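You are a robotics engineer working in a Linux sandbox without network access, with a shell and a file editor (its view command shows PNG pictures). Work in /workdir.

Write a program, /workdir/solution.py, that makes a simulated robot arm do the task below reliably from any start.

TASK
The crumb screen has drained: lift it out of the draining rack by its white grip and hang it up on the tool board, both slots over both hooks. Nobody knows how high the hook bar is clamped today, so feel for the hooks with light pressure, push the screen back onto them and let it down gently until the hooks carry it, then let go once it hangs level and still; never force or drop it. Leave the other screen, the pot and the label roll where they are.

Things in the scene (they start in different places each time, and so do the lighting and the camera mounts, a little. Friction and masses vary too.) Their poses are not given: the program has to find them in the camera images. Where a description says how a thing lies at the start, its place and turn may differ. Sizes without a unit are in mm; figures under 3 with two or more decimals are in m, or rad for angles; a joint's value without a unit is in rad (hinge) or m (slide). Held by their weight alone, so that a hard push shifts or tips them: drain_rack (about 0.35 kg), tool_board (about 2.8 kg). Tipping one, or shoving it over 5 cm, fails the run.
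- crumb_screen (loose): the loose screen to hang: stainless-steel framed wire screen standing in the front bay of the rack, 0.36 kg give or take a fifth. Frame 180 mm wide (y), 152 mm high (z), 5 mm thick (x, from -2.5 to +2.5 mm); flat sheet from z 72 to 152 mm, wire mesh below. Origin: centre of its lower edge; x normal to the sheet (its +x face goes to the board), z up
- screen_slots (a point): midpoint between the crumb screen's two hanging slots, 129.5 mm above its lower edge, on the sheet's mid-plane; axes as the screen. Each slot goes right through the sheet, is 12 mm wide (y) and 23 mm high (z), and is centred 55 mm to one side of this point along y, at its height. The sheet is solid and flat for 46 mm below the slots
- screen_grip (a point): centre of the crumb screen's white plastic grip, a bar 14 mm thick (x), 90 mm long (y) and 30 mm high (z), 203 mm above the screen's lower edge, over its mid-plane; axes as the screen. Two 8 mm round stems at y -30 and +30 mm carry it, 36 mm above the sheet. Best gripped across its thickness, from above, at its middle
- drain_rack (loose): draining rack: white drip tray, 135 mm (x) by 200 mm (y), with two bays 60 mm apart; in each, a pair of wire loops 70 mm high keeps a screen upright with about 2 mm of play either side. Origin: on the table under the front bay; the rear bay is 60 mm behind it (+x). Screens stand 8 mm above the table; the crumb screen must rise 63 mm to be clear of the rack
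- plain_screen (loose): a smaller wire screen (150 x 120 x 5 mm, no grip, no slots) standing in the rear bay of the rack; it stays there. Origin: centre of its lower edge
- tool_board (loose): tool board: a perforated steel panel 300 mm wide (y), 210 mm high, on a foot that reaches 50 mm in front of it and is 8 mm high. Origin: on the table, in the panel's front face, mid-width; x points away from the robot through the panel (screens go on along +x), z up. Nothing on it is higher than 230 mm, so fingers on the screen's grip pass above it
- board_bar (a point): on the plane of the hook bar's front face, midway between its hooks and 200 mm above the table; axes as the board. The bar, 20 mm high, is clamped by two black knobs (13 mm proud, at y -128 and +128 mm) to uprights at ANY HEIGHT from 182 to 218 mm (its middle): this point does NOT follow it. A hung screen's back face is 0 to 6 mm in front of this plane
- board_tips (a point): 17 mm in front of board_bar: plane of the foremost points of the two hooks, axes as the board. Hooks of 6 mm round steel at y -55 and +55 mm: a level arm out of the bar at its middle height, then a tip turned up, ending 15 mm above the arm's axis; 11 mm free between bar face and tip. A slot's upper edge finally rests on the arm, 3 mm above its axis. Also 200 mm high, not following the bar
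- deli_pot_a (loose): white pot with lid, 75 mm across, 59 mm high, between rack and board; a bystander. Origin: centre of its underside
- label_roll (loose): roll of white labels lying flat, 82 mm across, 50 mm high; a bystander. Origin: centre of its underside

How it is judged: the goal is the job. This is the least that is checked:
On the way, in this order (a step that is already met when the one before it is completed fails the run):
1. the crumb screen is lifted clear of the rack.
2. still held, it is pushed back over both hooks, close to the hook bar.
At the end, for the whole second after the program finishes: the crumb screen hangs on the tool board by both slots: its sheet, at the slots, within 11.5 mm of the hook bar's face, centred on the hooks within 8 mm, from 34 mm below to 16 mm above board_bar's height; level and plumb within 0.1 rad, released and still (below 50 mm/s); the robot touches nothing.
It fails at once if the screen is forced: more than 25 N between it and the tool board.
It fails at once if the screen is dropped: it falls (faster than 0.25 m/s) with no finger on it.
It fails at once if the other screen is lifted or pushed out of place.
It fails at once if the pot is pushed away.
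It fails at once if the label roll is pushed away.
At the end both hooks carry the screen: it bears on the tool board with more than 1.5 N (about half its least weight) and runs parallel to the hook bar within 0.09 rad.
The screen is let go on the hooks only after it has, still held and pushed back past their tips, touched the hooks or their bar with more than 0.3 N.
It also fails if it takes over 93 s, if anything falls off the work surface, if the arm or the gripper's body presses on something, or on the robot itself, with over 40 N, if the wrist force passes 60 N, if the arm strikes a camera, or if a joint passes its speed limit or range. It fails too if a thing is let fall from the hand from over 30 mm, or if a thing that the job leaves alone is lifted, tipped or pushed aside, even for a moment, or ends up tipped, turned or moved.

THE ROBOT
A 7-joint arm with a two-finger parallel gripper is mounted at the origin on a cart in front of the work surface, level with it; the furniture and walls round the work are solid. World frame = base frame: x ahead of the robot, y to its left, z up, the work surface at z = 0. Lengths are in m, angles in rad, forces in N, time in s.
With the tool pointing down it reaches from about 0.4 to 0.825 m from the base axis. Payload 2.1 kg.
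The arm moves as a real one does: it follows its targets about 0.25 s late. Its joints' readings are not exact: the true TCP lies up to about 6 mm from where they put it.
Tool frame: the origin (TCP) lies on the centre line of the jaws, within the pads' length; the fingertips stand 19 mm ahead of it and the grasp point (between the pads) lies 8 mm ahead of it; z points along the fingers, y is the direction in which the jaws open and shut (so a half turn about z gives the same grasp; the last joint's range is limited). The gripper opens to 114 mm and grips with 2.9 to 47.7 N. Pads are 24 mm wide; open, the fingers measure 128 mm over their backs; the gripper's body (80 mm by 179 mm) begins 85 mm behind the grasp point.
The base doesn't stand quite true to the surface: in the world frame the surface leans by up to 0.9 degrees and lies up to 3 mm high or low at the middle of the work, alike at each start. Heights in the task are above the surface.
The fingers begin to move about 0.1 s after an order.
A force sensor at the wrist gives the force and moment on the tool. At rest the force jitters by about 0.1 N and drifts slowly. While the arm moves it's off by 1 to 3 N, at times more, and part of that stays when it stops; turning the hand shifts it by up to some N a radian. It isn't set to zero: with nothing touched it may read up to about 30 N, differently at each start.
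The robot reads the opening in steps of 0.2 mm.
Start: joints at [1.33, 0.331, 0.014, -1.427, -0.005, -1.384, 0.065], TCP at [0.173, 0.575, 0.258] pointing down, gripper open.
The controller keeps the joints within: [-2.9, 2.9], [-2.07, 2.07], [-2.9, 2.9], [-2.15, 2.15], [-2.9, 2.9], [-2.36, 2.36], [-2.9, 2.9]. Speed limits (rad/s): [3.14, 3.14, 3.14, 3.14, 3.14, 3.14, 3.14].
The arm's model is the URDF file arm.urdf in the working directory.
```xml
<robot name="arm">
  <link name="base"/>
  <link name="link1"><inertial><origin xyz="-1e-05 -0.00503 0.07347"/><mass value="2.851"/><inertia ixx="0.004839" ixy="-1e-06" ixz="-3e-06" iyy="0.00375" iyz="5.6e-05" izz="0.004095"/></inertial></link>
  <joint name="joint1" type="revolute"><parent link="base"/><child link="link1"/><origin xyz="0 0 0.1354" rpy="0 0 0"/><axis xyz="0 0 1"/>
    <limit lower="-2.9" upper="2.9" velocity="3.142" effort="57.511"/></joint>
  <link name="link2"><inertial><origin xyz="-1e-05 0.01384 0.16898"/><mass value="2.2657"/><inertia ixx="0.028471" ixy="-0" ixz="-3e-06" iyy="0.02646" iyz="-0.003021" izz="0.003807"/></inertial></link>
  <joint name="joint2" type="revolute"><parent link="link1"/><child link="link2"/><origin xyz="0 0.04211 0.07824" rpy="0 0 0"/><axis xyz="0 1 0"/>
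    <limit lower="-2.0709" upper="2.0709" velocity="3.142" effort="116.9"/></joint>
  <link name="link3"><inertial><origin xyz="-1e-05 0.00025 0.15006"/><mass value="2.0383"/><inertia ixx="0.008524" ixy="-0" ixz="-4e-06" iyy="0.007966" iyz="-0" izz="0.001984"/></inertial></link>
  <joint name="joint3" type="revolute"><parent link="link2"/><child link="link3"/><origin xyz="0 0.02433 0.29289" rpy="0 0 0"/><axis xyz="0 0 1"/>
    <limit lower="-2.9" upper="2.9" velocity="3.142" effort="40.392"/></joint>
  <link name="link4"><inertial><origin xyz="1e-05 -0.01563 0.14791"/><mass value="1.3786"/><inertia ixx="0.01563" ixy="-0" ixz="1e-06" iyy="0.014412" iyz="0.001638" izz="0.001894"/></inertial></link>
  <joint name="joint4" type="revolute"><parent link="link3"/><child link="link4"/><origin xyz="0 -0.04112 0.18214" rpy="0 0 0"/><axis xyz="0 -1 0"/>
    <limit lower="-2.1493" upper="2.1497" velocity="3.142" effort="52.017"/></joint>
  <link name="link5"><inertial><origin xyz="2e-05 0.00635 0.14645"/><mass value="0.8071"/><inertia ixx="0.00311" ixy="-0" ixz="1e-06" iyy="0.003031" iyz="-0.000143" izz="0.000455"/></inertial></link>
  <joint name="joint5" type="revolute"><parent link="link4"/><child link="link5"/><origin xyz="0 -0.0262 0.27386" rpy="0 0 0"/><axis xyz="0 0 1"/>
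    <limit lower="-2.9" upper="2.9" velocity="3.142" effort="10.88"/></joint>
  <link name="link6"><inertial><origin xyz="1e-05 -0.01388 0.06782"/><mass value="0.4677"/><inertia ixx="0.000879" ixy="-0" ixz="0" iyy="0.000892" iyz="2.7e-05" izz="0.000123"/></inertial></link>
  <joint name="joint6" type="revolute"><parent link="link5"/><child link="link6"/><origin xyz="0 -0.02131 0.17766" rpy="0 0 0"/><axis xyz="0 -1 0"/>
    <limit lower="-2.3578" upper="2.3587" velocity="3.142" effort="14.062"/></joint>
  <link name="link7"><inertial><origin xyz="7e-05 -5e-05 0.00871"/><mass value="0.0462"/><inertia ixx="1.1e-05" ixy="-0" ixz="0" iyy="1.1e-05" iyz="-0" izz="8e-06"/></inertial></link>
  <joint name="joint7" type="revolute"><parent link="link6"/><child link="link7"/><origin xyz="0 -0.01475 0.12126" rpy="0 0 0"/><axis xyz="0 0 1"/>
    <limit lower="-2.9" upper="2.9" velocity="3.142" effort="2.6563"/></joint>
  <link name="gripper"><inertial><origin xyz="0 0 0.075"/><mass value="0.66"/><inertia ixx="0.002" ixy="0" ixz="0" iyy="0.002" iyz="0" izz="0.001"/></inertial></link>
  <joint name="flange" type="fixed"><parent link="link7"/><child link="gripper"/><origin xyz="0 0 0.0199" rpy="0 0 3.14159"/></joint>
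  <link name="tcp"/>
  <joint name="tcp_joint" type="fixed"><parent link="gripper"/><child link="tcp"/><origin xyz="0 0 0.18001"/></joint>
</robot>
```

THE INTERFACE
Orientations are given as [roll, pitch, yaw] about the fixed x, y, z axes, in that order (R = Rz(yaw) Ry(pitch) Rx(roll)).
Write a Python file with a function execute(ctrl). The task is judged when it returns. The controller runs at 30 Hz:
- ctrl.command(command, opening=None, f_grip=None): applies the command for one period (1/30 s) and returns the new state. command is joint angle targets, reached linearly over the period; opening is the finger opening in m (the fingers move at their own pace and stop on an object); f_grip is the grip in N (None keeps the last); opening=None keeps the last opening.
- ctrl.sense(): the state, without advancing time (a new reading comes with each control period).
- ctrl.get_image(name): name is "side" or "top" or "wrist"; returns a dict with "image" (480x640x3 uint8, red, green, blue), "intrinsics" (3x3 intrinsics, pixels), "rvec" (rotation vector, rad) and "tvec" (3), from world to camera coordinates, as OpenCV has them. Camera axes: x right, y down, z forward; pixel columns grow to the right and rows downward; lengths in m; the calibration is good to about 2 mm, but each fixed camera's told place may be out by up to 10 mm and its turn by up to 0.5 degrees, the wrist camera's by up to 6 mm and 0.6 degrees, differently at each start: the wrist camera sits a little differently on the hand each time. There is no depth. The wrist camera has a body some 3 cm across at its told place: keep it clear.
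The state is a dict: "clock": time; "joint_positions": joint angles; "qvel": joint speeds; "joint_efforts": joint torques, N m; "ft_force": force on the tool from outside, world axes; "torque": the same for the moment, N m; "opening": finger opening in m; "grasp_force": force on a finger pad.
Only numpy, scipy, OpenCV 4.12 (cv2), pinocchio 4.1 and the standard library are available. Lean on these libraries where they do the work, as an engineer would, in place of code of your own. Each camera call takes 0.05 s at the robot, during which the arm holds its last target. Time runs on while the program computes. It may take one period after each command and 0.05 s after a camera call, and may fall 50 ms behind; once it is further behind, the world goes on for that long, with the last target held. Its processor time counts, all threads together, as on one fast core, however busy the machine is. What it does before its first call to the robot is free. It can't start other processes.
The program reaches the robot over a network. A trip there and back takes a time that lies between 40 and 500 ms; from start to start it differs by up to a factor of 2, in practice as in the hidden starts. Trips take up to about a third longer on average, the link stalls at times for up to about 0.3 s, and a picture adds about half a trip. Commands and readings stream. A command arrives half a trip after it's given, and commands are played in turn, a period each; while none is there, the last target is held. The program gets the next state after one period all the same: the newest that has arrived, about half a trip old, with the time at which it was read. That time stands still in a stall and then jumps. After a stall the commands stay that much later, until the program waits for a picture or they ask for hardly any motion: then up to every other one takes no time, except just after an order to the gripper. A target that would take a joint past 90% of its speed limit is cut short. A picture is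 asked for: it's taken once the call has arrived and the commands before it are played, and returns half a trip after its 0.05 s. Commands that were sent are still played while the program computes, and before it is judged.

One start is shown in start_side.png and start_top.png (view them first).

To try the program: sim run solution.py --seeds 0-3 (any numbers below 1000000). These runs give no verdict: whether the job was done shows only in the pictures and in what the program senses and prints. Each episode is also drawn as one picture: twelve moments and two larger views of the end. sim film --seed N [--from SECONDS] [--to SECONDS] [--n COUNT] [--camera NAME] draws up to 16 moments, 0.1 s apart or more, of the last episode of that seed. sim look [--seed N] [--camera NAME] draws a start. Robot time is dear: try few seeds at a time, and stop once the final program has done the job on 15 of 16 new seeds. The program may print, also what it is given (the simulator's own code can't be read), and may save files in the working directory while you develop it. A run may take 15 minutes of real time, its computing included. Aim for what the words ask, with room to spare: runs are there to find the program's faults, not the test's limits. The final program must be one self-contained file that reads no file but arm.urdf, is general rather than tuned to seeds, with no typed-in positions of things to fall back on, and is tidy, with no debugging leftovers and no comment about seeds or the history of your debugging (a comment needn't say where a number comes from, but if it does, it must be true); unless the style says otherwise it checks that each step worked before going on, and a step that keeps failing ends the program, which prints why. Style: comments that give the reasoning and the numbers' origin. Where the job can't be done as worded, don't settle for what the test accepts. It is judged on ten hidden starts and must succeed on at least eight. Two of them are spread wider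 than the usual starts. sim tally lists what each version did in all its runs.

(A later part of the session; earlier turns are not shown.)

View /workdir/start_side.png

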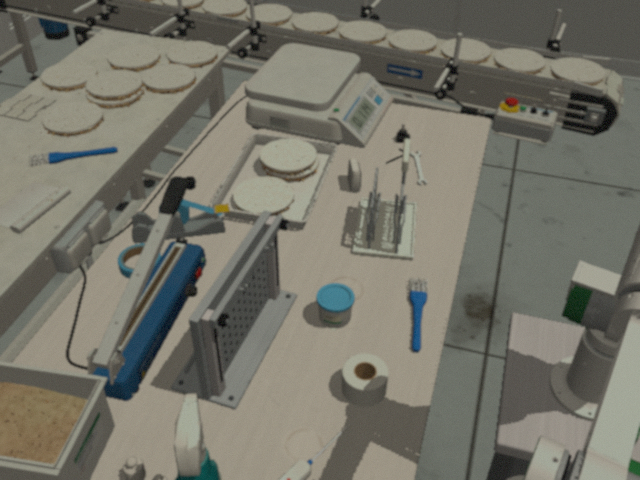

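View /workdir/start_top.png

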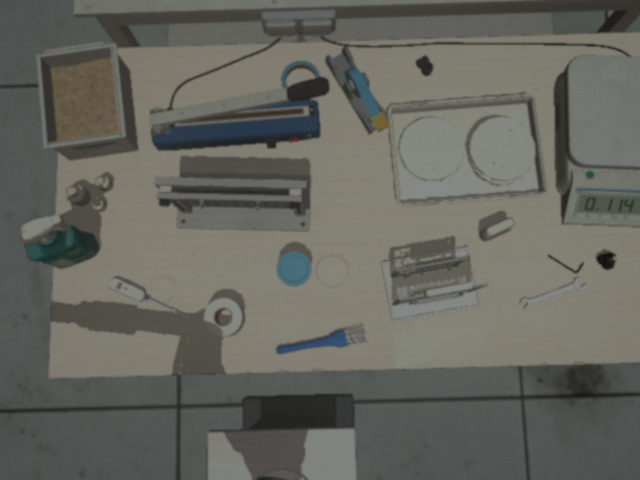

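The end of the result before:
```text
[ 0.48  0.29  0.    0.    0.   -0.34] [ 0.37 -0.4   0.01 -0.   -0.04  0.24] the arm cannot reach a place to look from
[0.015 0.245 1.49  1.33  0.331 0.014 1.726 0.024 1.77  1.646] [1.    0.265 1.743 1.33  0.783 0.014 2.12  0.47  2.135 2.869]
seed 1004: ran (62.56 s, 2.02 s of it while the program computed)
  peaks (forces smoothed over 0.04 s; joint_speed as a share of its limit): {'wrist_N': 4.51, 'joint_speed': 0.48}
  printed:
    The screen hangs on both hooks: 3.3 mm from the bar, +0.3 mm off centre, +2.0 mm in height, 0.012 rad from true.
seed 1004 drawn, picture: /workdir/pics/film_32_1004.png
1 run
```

```bash
cd /workdir; sim run solution.py --seeds 2000-2007
```

```text
seed 2000: ran (60.06 s, 2.22 s of it while the program computed)
  peaks (forces smoothed over 0.04 s; joint_speed as a share of its limit): {'wrist_N': 5.22, 'joint_speed': 0.46}
  printed:
    The screen hangs on both hooks: 2.9 mm from the bar, +0.7 mm off centre, +1.3 mm in height, 0.004 rad from true.
seed 2001: ran (61.93 s, 2.12 s of it while the program computed)
  peaks (forces smoothed over 0.04 s; joint_speed as a share of its limit): {'wrist_N': 4.75, 'joint_speed': 0.46}
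  printed:
    The screen hangs on both hooks: 3.0 mm from the bar, +0.6 mm off centre, +1.6 mm in height, 0.018 rad from true.
seed 2002: ran (62.77 s, 2.22 s of it while the program computed)
  peaks (forces smoothed over 0.04 s; joint_speed as a share of its limit): {'wrist_N': 3.78, 'joint_speed': 0.46}
  printed:
    The screen hangs on both hooks: 2.5 mm from the bar, +0.2 mm off centre, +0.5 mm in height, 0.006 rad from true.
seed 2003: ran (61.91 s, 2.22 s of it while the program computed)
  peaks (forces smoothed over 0.04 s; joint_speed as a share of its limit): {'wrist_N': 4.21, 'joint_speed': 0.46}
  printed:
    The screen hangs on both hooks: 3.0 mm from the bar, +0.4 mm off centre, +1.0 mm in height, 0.005 rad from true.
seed 2004: ran (58.52 s, 2.4 s of it while the program computed)
  peaks (forces smoothed over 0.04 s; joint_speed as a share of its limit): {'wrist_N': 3.83, 'joint_speed': 0.46}
  printed:
    The screen hangs on both hooks: 4.1 mm from the bar, +1.4 mm off centre, +3.4 mm in height, 0.003 rad from true.
seed 2005: ran (59.79 s, 2.16 s of it while the program computed)
  peaks (forces smoothed over 0.04 s; joint_speed as a share of its limit): {'wrist_N': 3.7, 'joint_speed': 0.46}
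  printed:
    The screen hangs on both hooks: 2.9 mm from the bar, +0.8 mm off centre, +0.9 mm in height, 0.007 rad from true.
seed 2006: ran (61.47 s, 2.13 s of it while the program computed)
  peaks (forces smoothed over 0.04 s; joint_speed as a share of its limit): {'wrist_N': 3.69, 'joint_speed': 0.46}
  printed:
    The screen hangs on both hooks: 3.0 mm from the bar, +0.7 mm off centre, +1.4 mm in height, 0.008 rad from true.
seed 2007: ran (58.23 s, 2.15 s of it while the program computed)
  peaks (forces smoothed over 0.04 s; joint_speed as a share of its limit): {'wrist_N': 3.79, 'joint_speed': 0.45}
  printed:
    The screen hangs on both hooks: 3.1 mm from the bar, +0.4 mm off centre, +1.1 mm in height, 0.006 rad from true.
seed 2000 drawn, picture: /workdir/pics/film_40_2000.png
seed 2001 drawn, picture: /workdir/pics/film_40_2001.png
seed 2002 drawn, picture: /workdir/pics/film_40_2002.png
seed 2003 drawn, picture: /workdir/pics/film_40_2003.png
seed 2004 drawn, picture: /workdir/pics/film_40_2004.png
seed 2005 drawn, picture: /workdir/pics/film_40_2005.png
seed 2006 drawn, picture: /workdir/pics/film_40_2006.png
seed 2007 drawn, picture: /workdir/pics/film_40_2007.png
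8 run
```

```bash
cd /workdir; sim run solution.py --seeds 2008-2015 | grep -v drawn; python3 - <<'E'
import cv2,glob,numpy as np
F=[cv2.imread(glob.glob(f'pics/film_*_{s}.png')[0]) for s in range(2000,2016)]
A=[cv2.resize(cv2.convertScaleAbs(np.rot90(f[715:995,90:240],-1).copy(),alpha=1.5),None,fx=1.75,fy=1.75,interpolation=cv2.INTER_CUBIC) for f in F]
cv2.imwrite('m.png',np.vstack([np.hstack(A[i:i+4]) for i in range(0,16,4)]))
B=[cv2.resize(np.hstack([f[30:225,70:230],f[480:675,970:1130]]),None,fx=1.55,fy=1.55,interpolation=cv2.INTER_CUBIC) for f in F]
cv2.imwrite('m2.png',np.vstack([np.hstack(B[i:i+4]) for i in range(0,16,4)]))
E
sim tally
```

View /workdir/m.png

View /workdir/m2.png

```text
seed 2008: ran (62.35 s, 2.19 s of it while the program computed)
  peaks (forces smoothed over 0.04 s; joint_speed as a share of its limit): {'wrist_N': 4.11, 'joint_speed': 0.46}
  printed:
    The screen hangs on both hooks: 2.6 mm from the bar, +0.6 mm off centre, +3.2 mm in height, 0.006 rad from true.
seed 2009: ran (60.21 s, 2.1 s of it while the program computed)
  peaks (forces smoothed over 0.04 s; joint_speed as a share of its limit): {'wrist_N': 4.31, 'joint_speed': 0.46}
  printed:
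    The screen hangs on both hooks: 2.9 mm from the bar, +0.5 mm off centre, +1.0 mm in height, 0.002 rad from true.
seed 2010: ran (61.93 s, 2.23 s of it while the program computed)
  peaks (forces smoothed over 0.04 s; joint_speed as a share of its limit): {'wrist_N': 4.06, 'joint_speed': 0.46}
  printed:
    The screen hangs on both hooks: 2.3 mm from the bar, +0.5 mm off centre, +2.0 mm in height, 0.003 rad from true.
seed 2011: ran (77.08 s, 2.7 s of it while the program computed)
  peaks (forces smoothed over 0.04 s; joint_speed as a share of its limit): {'wrist_N': 3.79, 'joint_speed': 0.46}
  printed:
    Trying again: the slots slid past the hooks.
    Trying again: the slots slid past the hooks.
    Stopped: the slots slid past the hooks.
seed 2012: ran (60.97 s, 1.98 s of it while the program computed)
  peaks (forces smoothed over 0.04 s; joint_speed as a share of its limit): {'wrist_N': 3.56, 'joint_speed': 0.46}
  printed:
    The screen hangs on both hooks: 2.5 mm from the bar, +0.7 mm off centre, +2.9 mm in height, 0.003 rad from true.
seed 2013: ran (61.94 s, 2.27 s of it while the program computed)
  peaks (forces smoothed over 0.04 s; joint_speed as a share of its limit): {'wrist_N': 3.96, 'joint_speed': 0.46}
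  printed:
    The screen hangs on both hooks: 2.4 mm from the bar, +1.1 mm off centre, +2.4 mm in height, 0.004 rad from true.
seed 2014: ran (60.37 s, 2.1 s of it while the program computed)
  peaks (forces smoothed over 0.04 s; joint_speed as a share of its limit): {'wrist_N': 4.55, 'joint_speed': 0.46}
  printed:
    The screen hangs on both hooks: 2.7 mm from the bar, +0.5 mm off centre, +0.8 mm in height, 0.004 rad from true.
seed 2015: ran (58.61 s, 2.1 s of it while the program computed)
  peaks (forces smoothed over 0.04 s; joint_speed as a share of its limit): {'wrist_N': 3.79, 'joint_speed': 0.46}
  printed:
    The screen hangs on both hooks: 3.0 mm from the bar, +0.4 mm off centre, +3.1 mm in height, 0.005 rad from true.
8 run
version 1, dev/p0.py: 1 runs, on seeds 1; peak wrist force 0 N, highest fall 0 mm, largest shift of a thing to be left alone 0 mm
version 2, dev/p1.py: 1 runs, on seeds 1; peak wrist force 1 N, highest fall 0 mm, largest shift of a thing to be left alone 0 mm
version 3, dev/p2.py: 14 runs, on seeds 2-15; peak wrist force 0 N, highest fall 0 mm, largest shift of a thing to be left alone 0 mm
version 4, dev/t.py: 1 runs, on seeds 1; peak wrist force 30 N, highest fall 0 mm, largest shift of a thing to be left alone 0 mm
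version 5, dev/t.py: 6 runs, on seeds 1-6; peak wrist force 5 N, highest fall 0 mm, largest shift of a thing to be left alone 1 mm
version 6, dev/t_inj.py: 1 runs, on seeds 7; peak wrist force 4 N, highest fall 0 mm, largest shift of a thing to be left alone 0 mm
version 7, solution.py: 6 runs, on seeds 1000-1005; peak wrist force 8 N, highest fall 0 mm, largest shift of a thing to be left alone 0 mm
version 8, dev/t.py: 1 runs, on seeds 1004; peak wrist force 8 N, highest fall 0 mm, largest shift of a thing to be left alone 0 mm
version 9, solution.py as it stands: 17 runs, on seeds 1004,2000-2015; peak wrist force 5 N, highest fall 0 mm, largest shift of a thing to be left alone 2 mm
```

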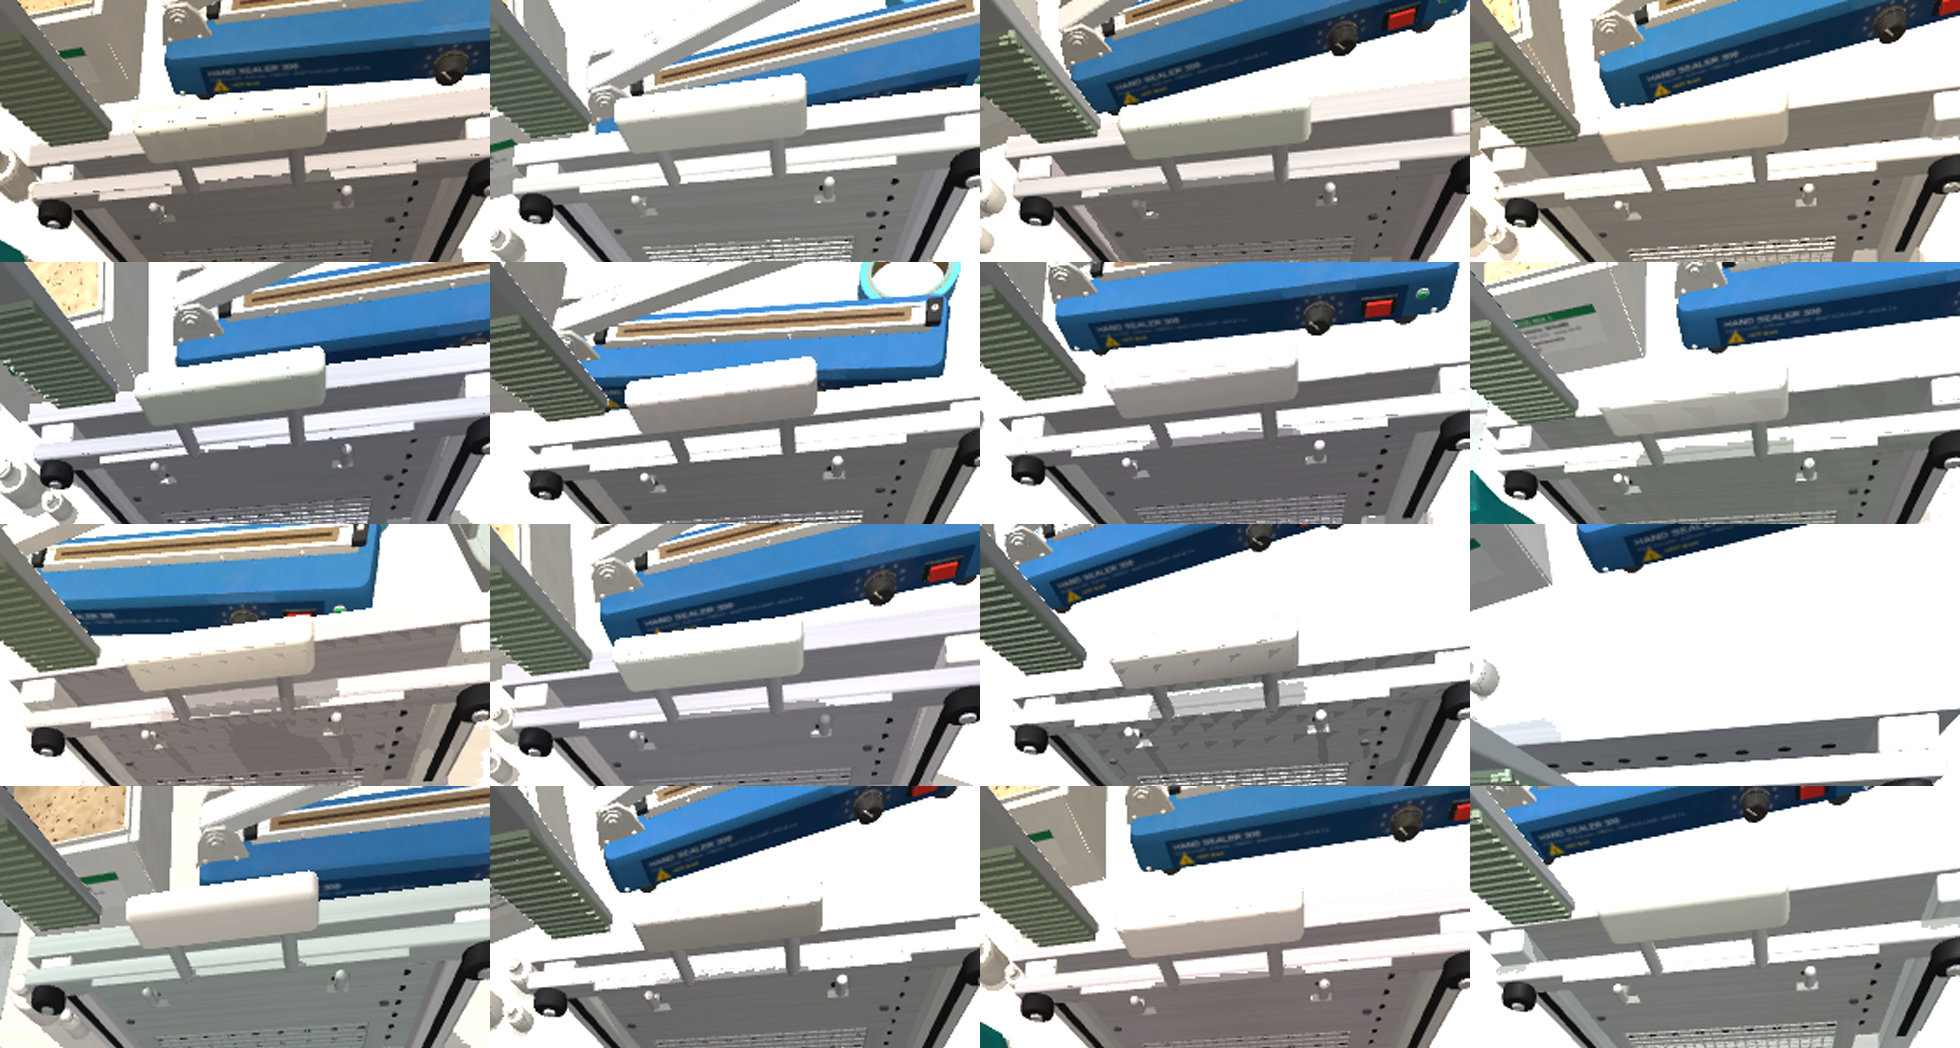

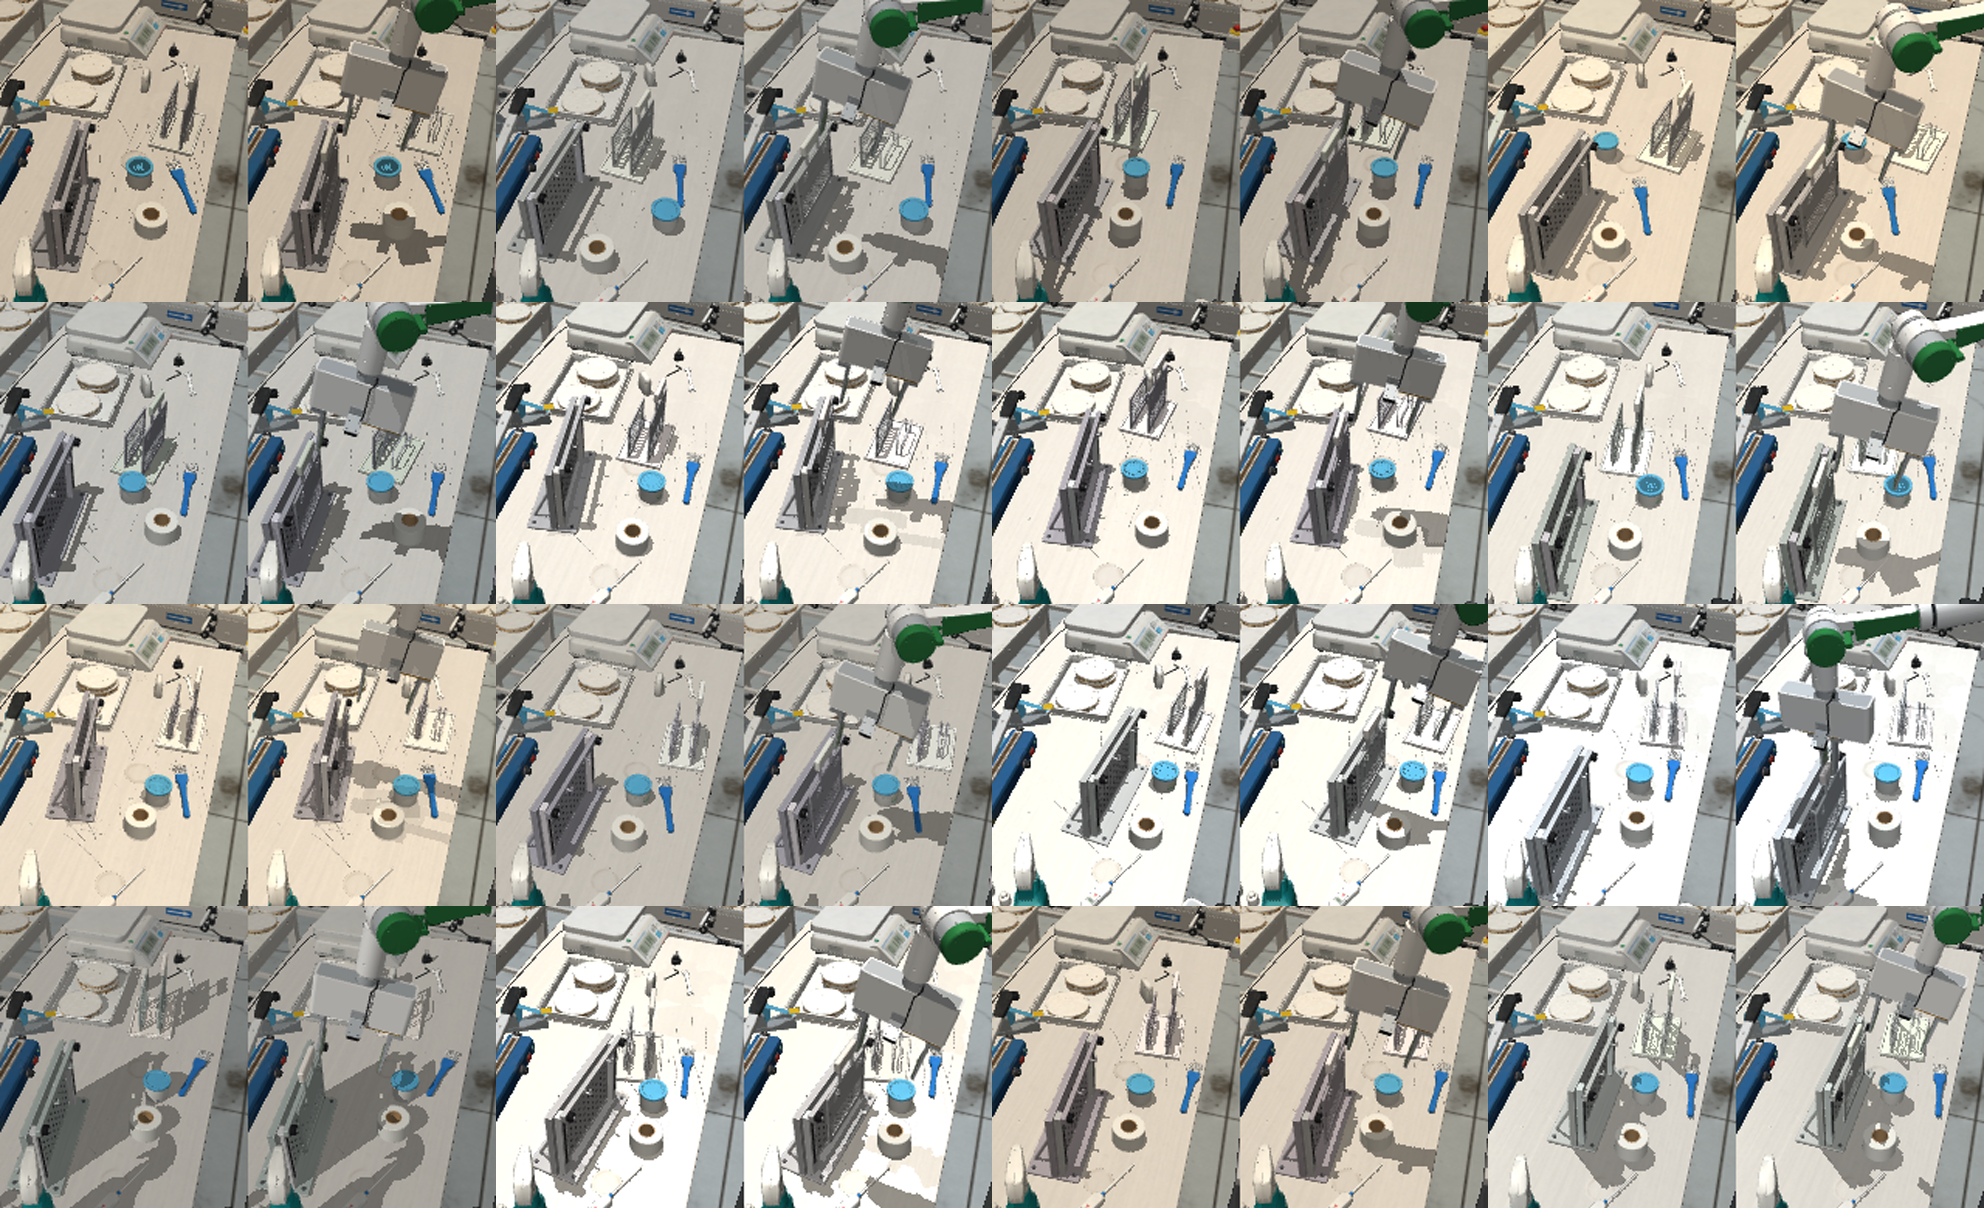

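```bash
cd /workdir; a=$(sim film --seed 2011 --from 31 --to 43 --n 4 --camera wrist); b=$(sim film --seed 2009 --from 31 --to 43 --n 4 --camera wrist); echo $a $b; python3 - "$a" "$b" <<'E'
import sys,re,cv2,numpy as np
I=[cv2.imread(re.search(r'/\S+png',x)[0]) for x in sys.argv[1:]];print(I[0].shape)
m=np.vstack(I);k=1900/max(m.shape);cv2.imwrite('m.png',cv2.resize(m,None,fx=k,fy=k,interpolation=cv2.INTER_CUBIC))
E
```

View /workdir/m.png

```text
picture: /workdir/pics/part_0_2011.png picture: /workdir/pics/part_1_2009.png
(900, 1200, 3)
```

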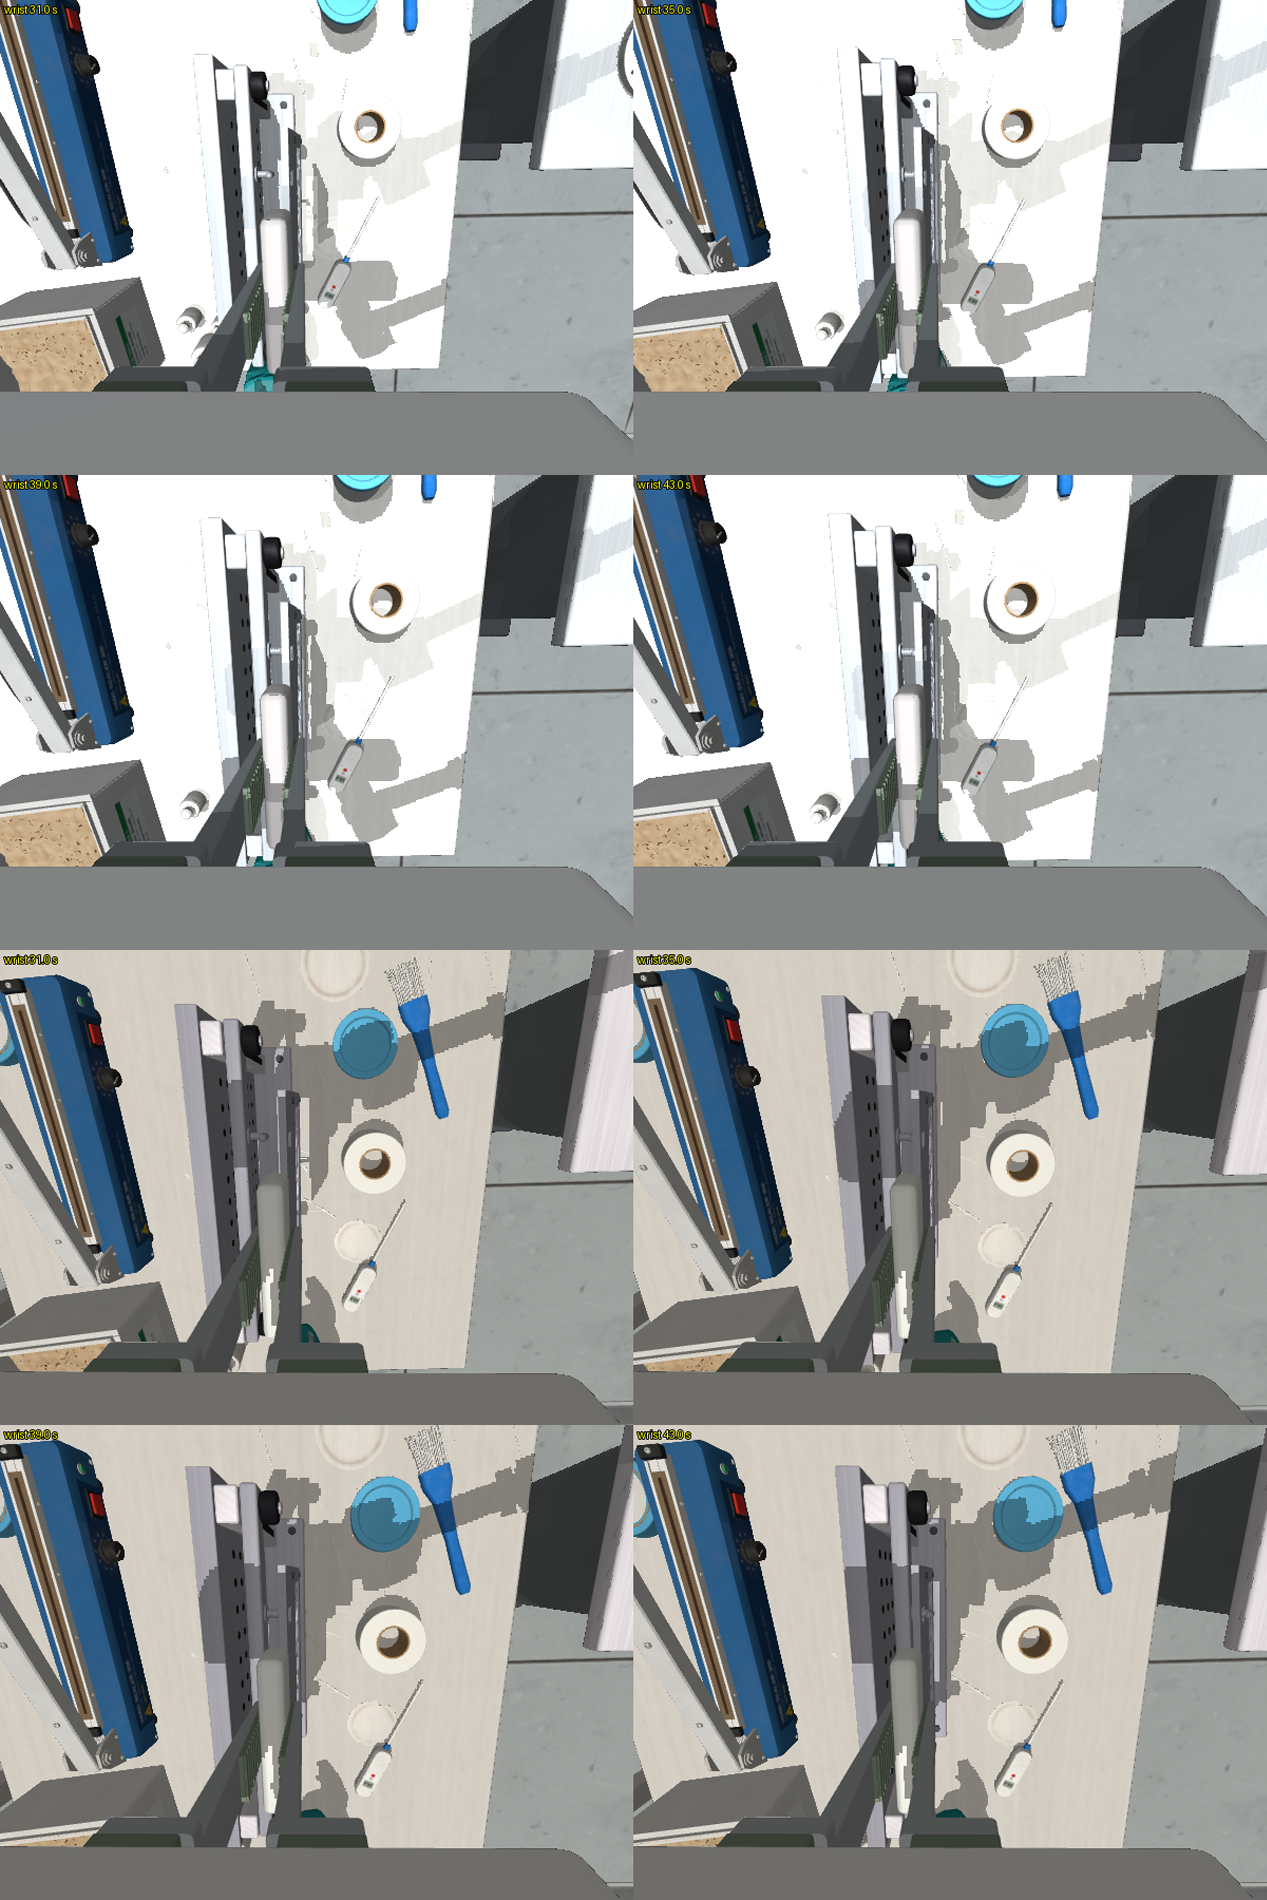

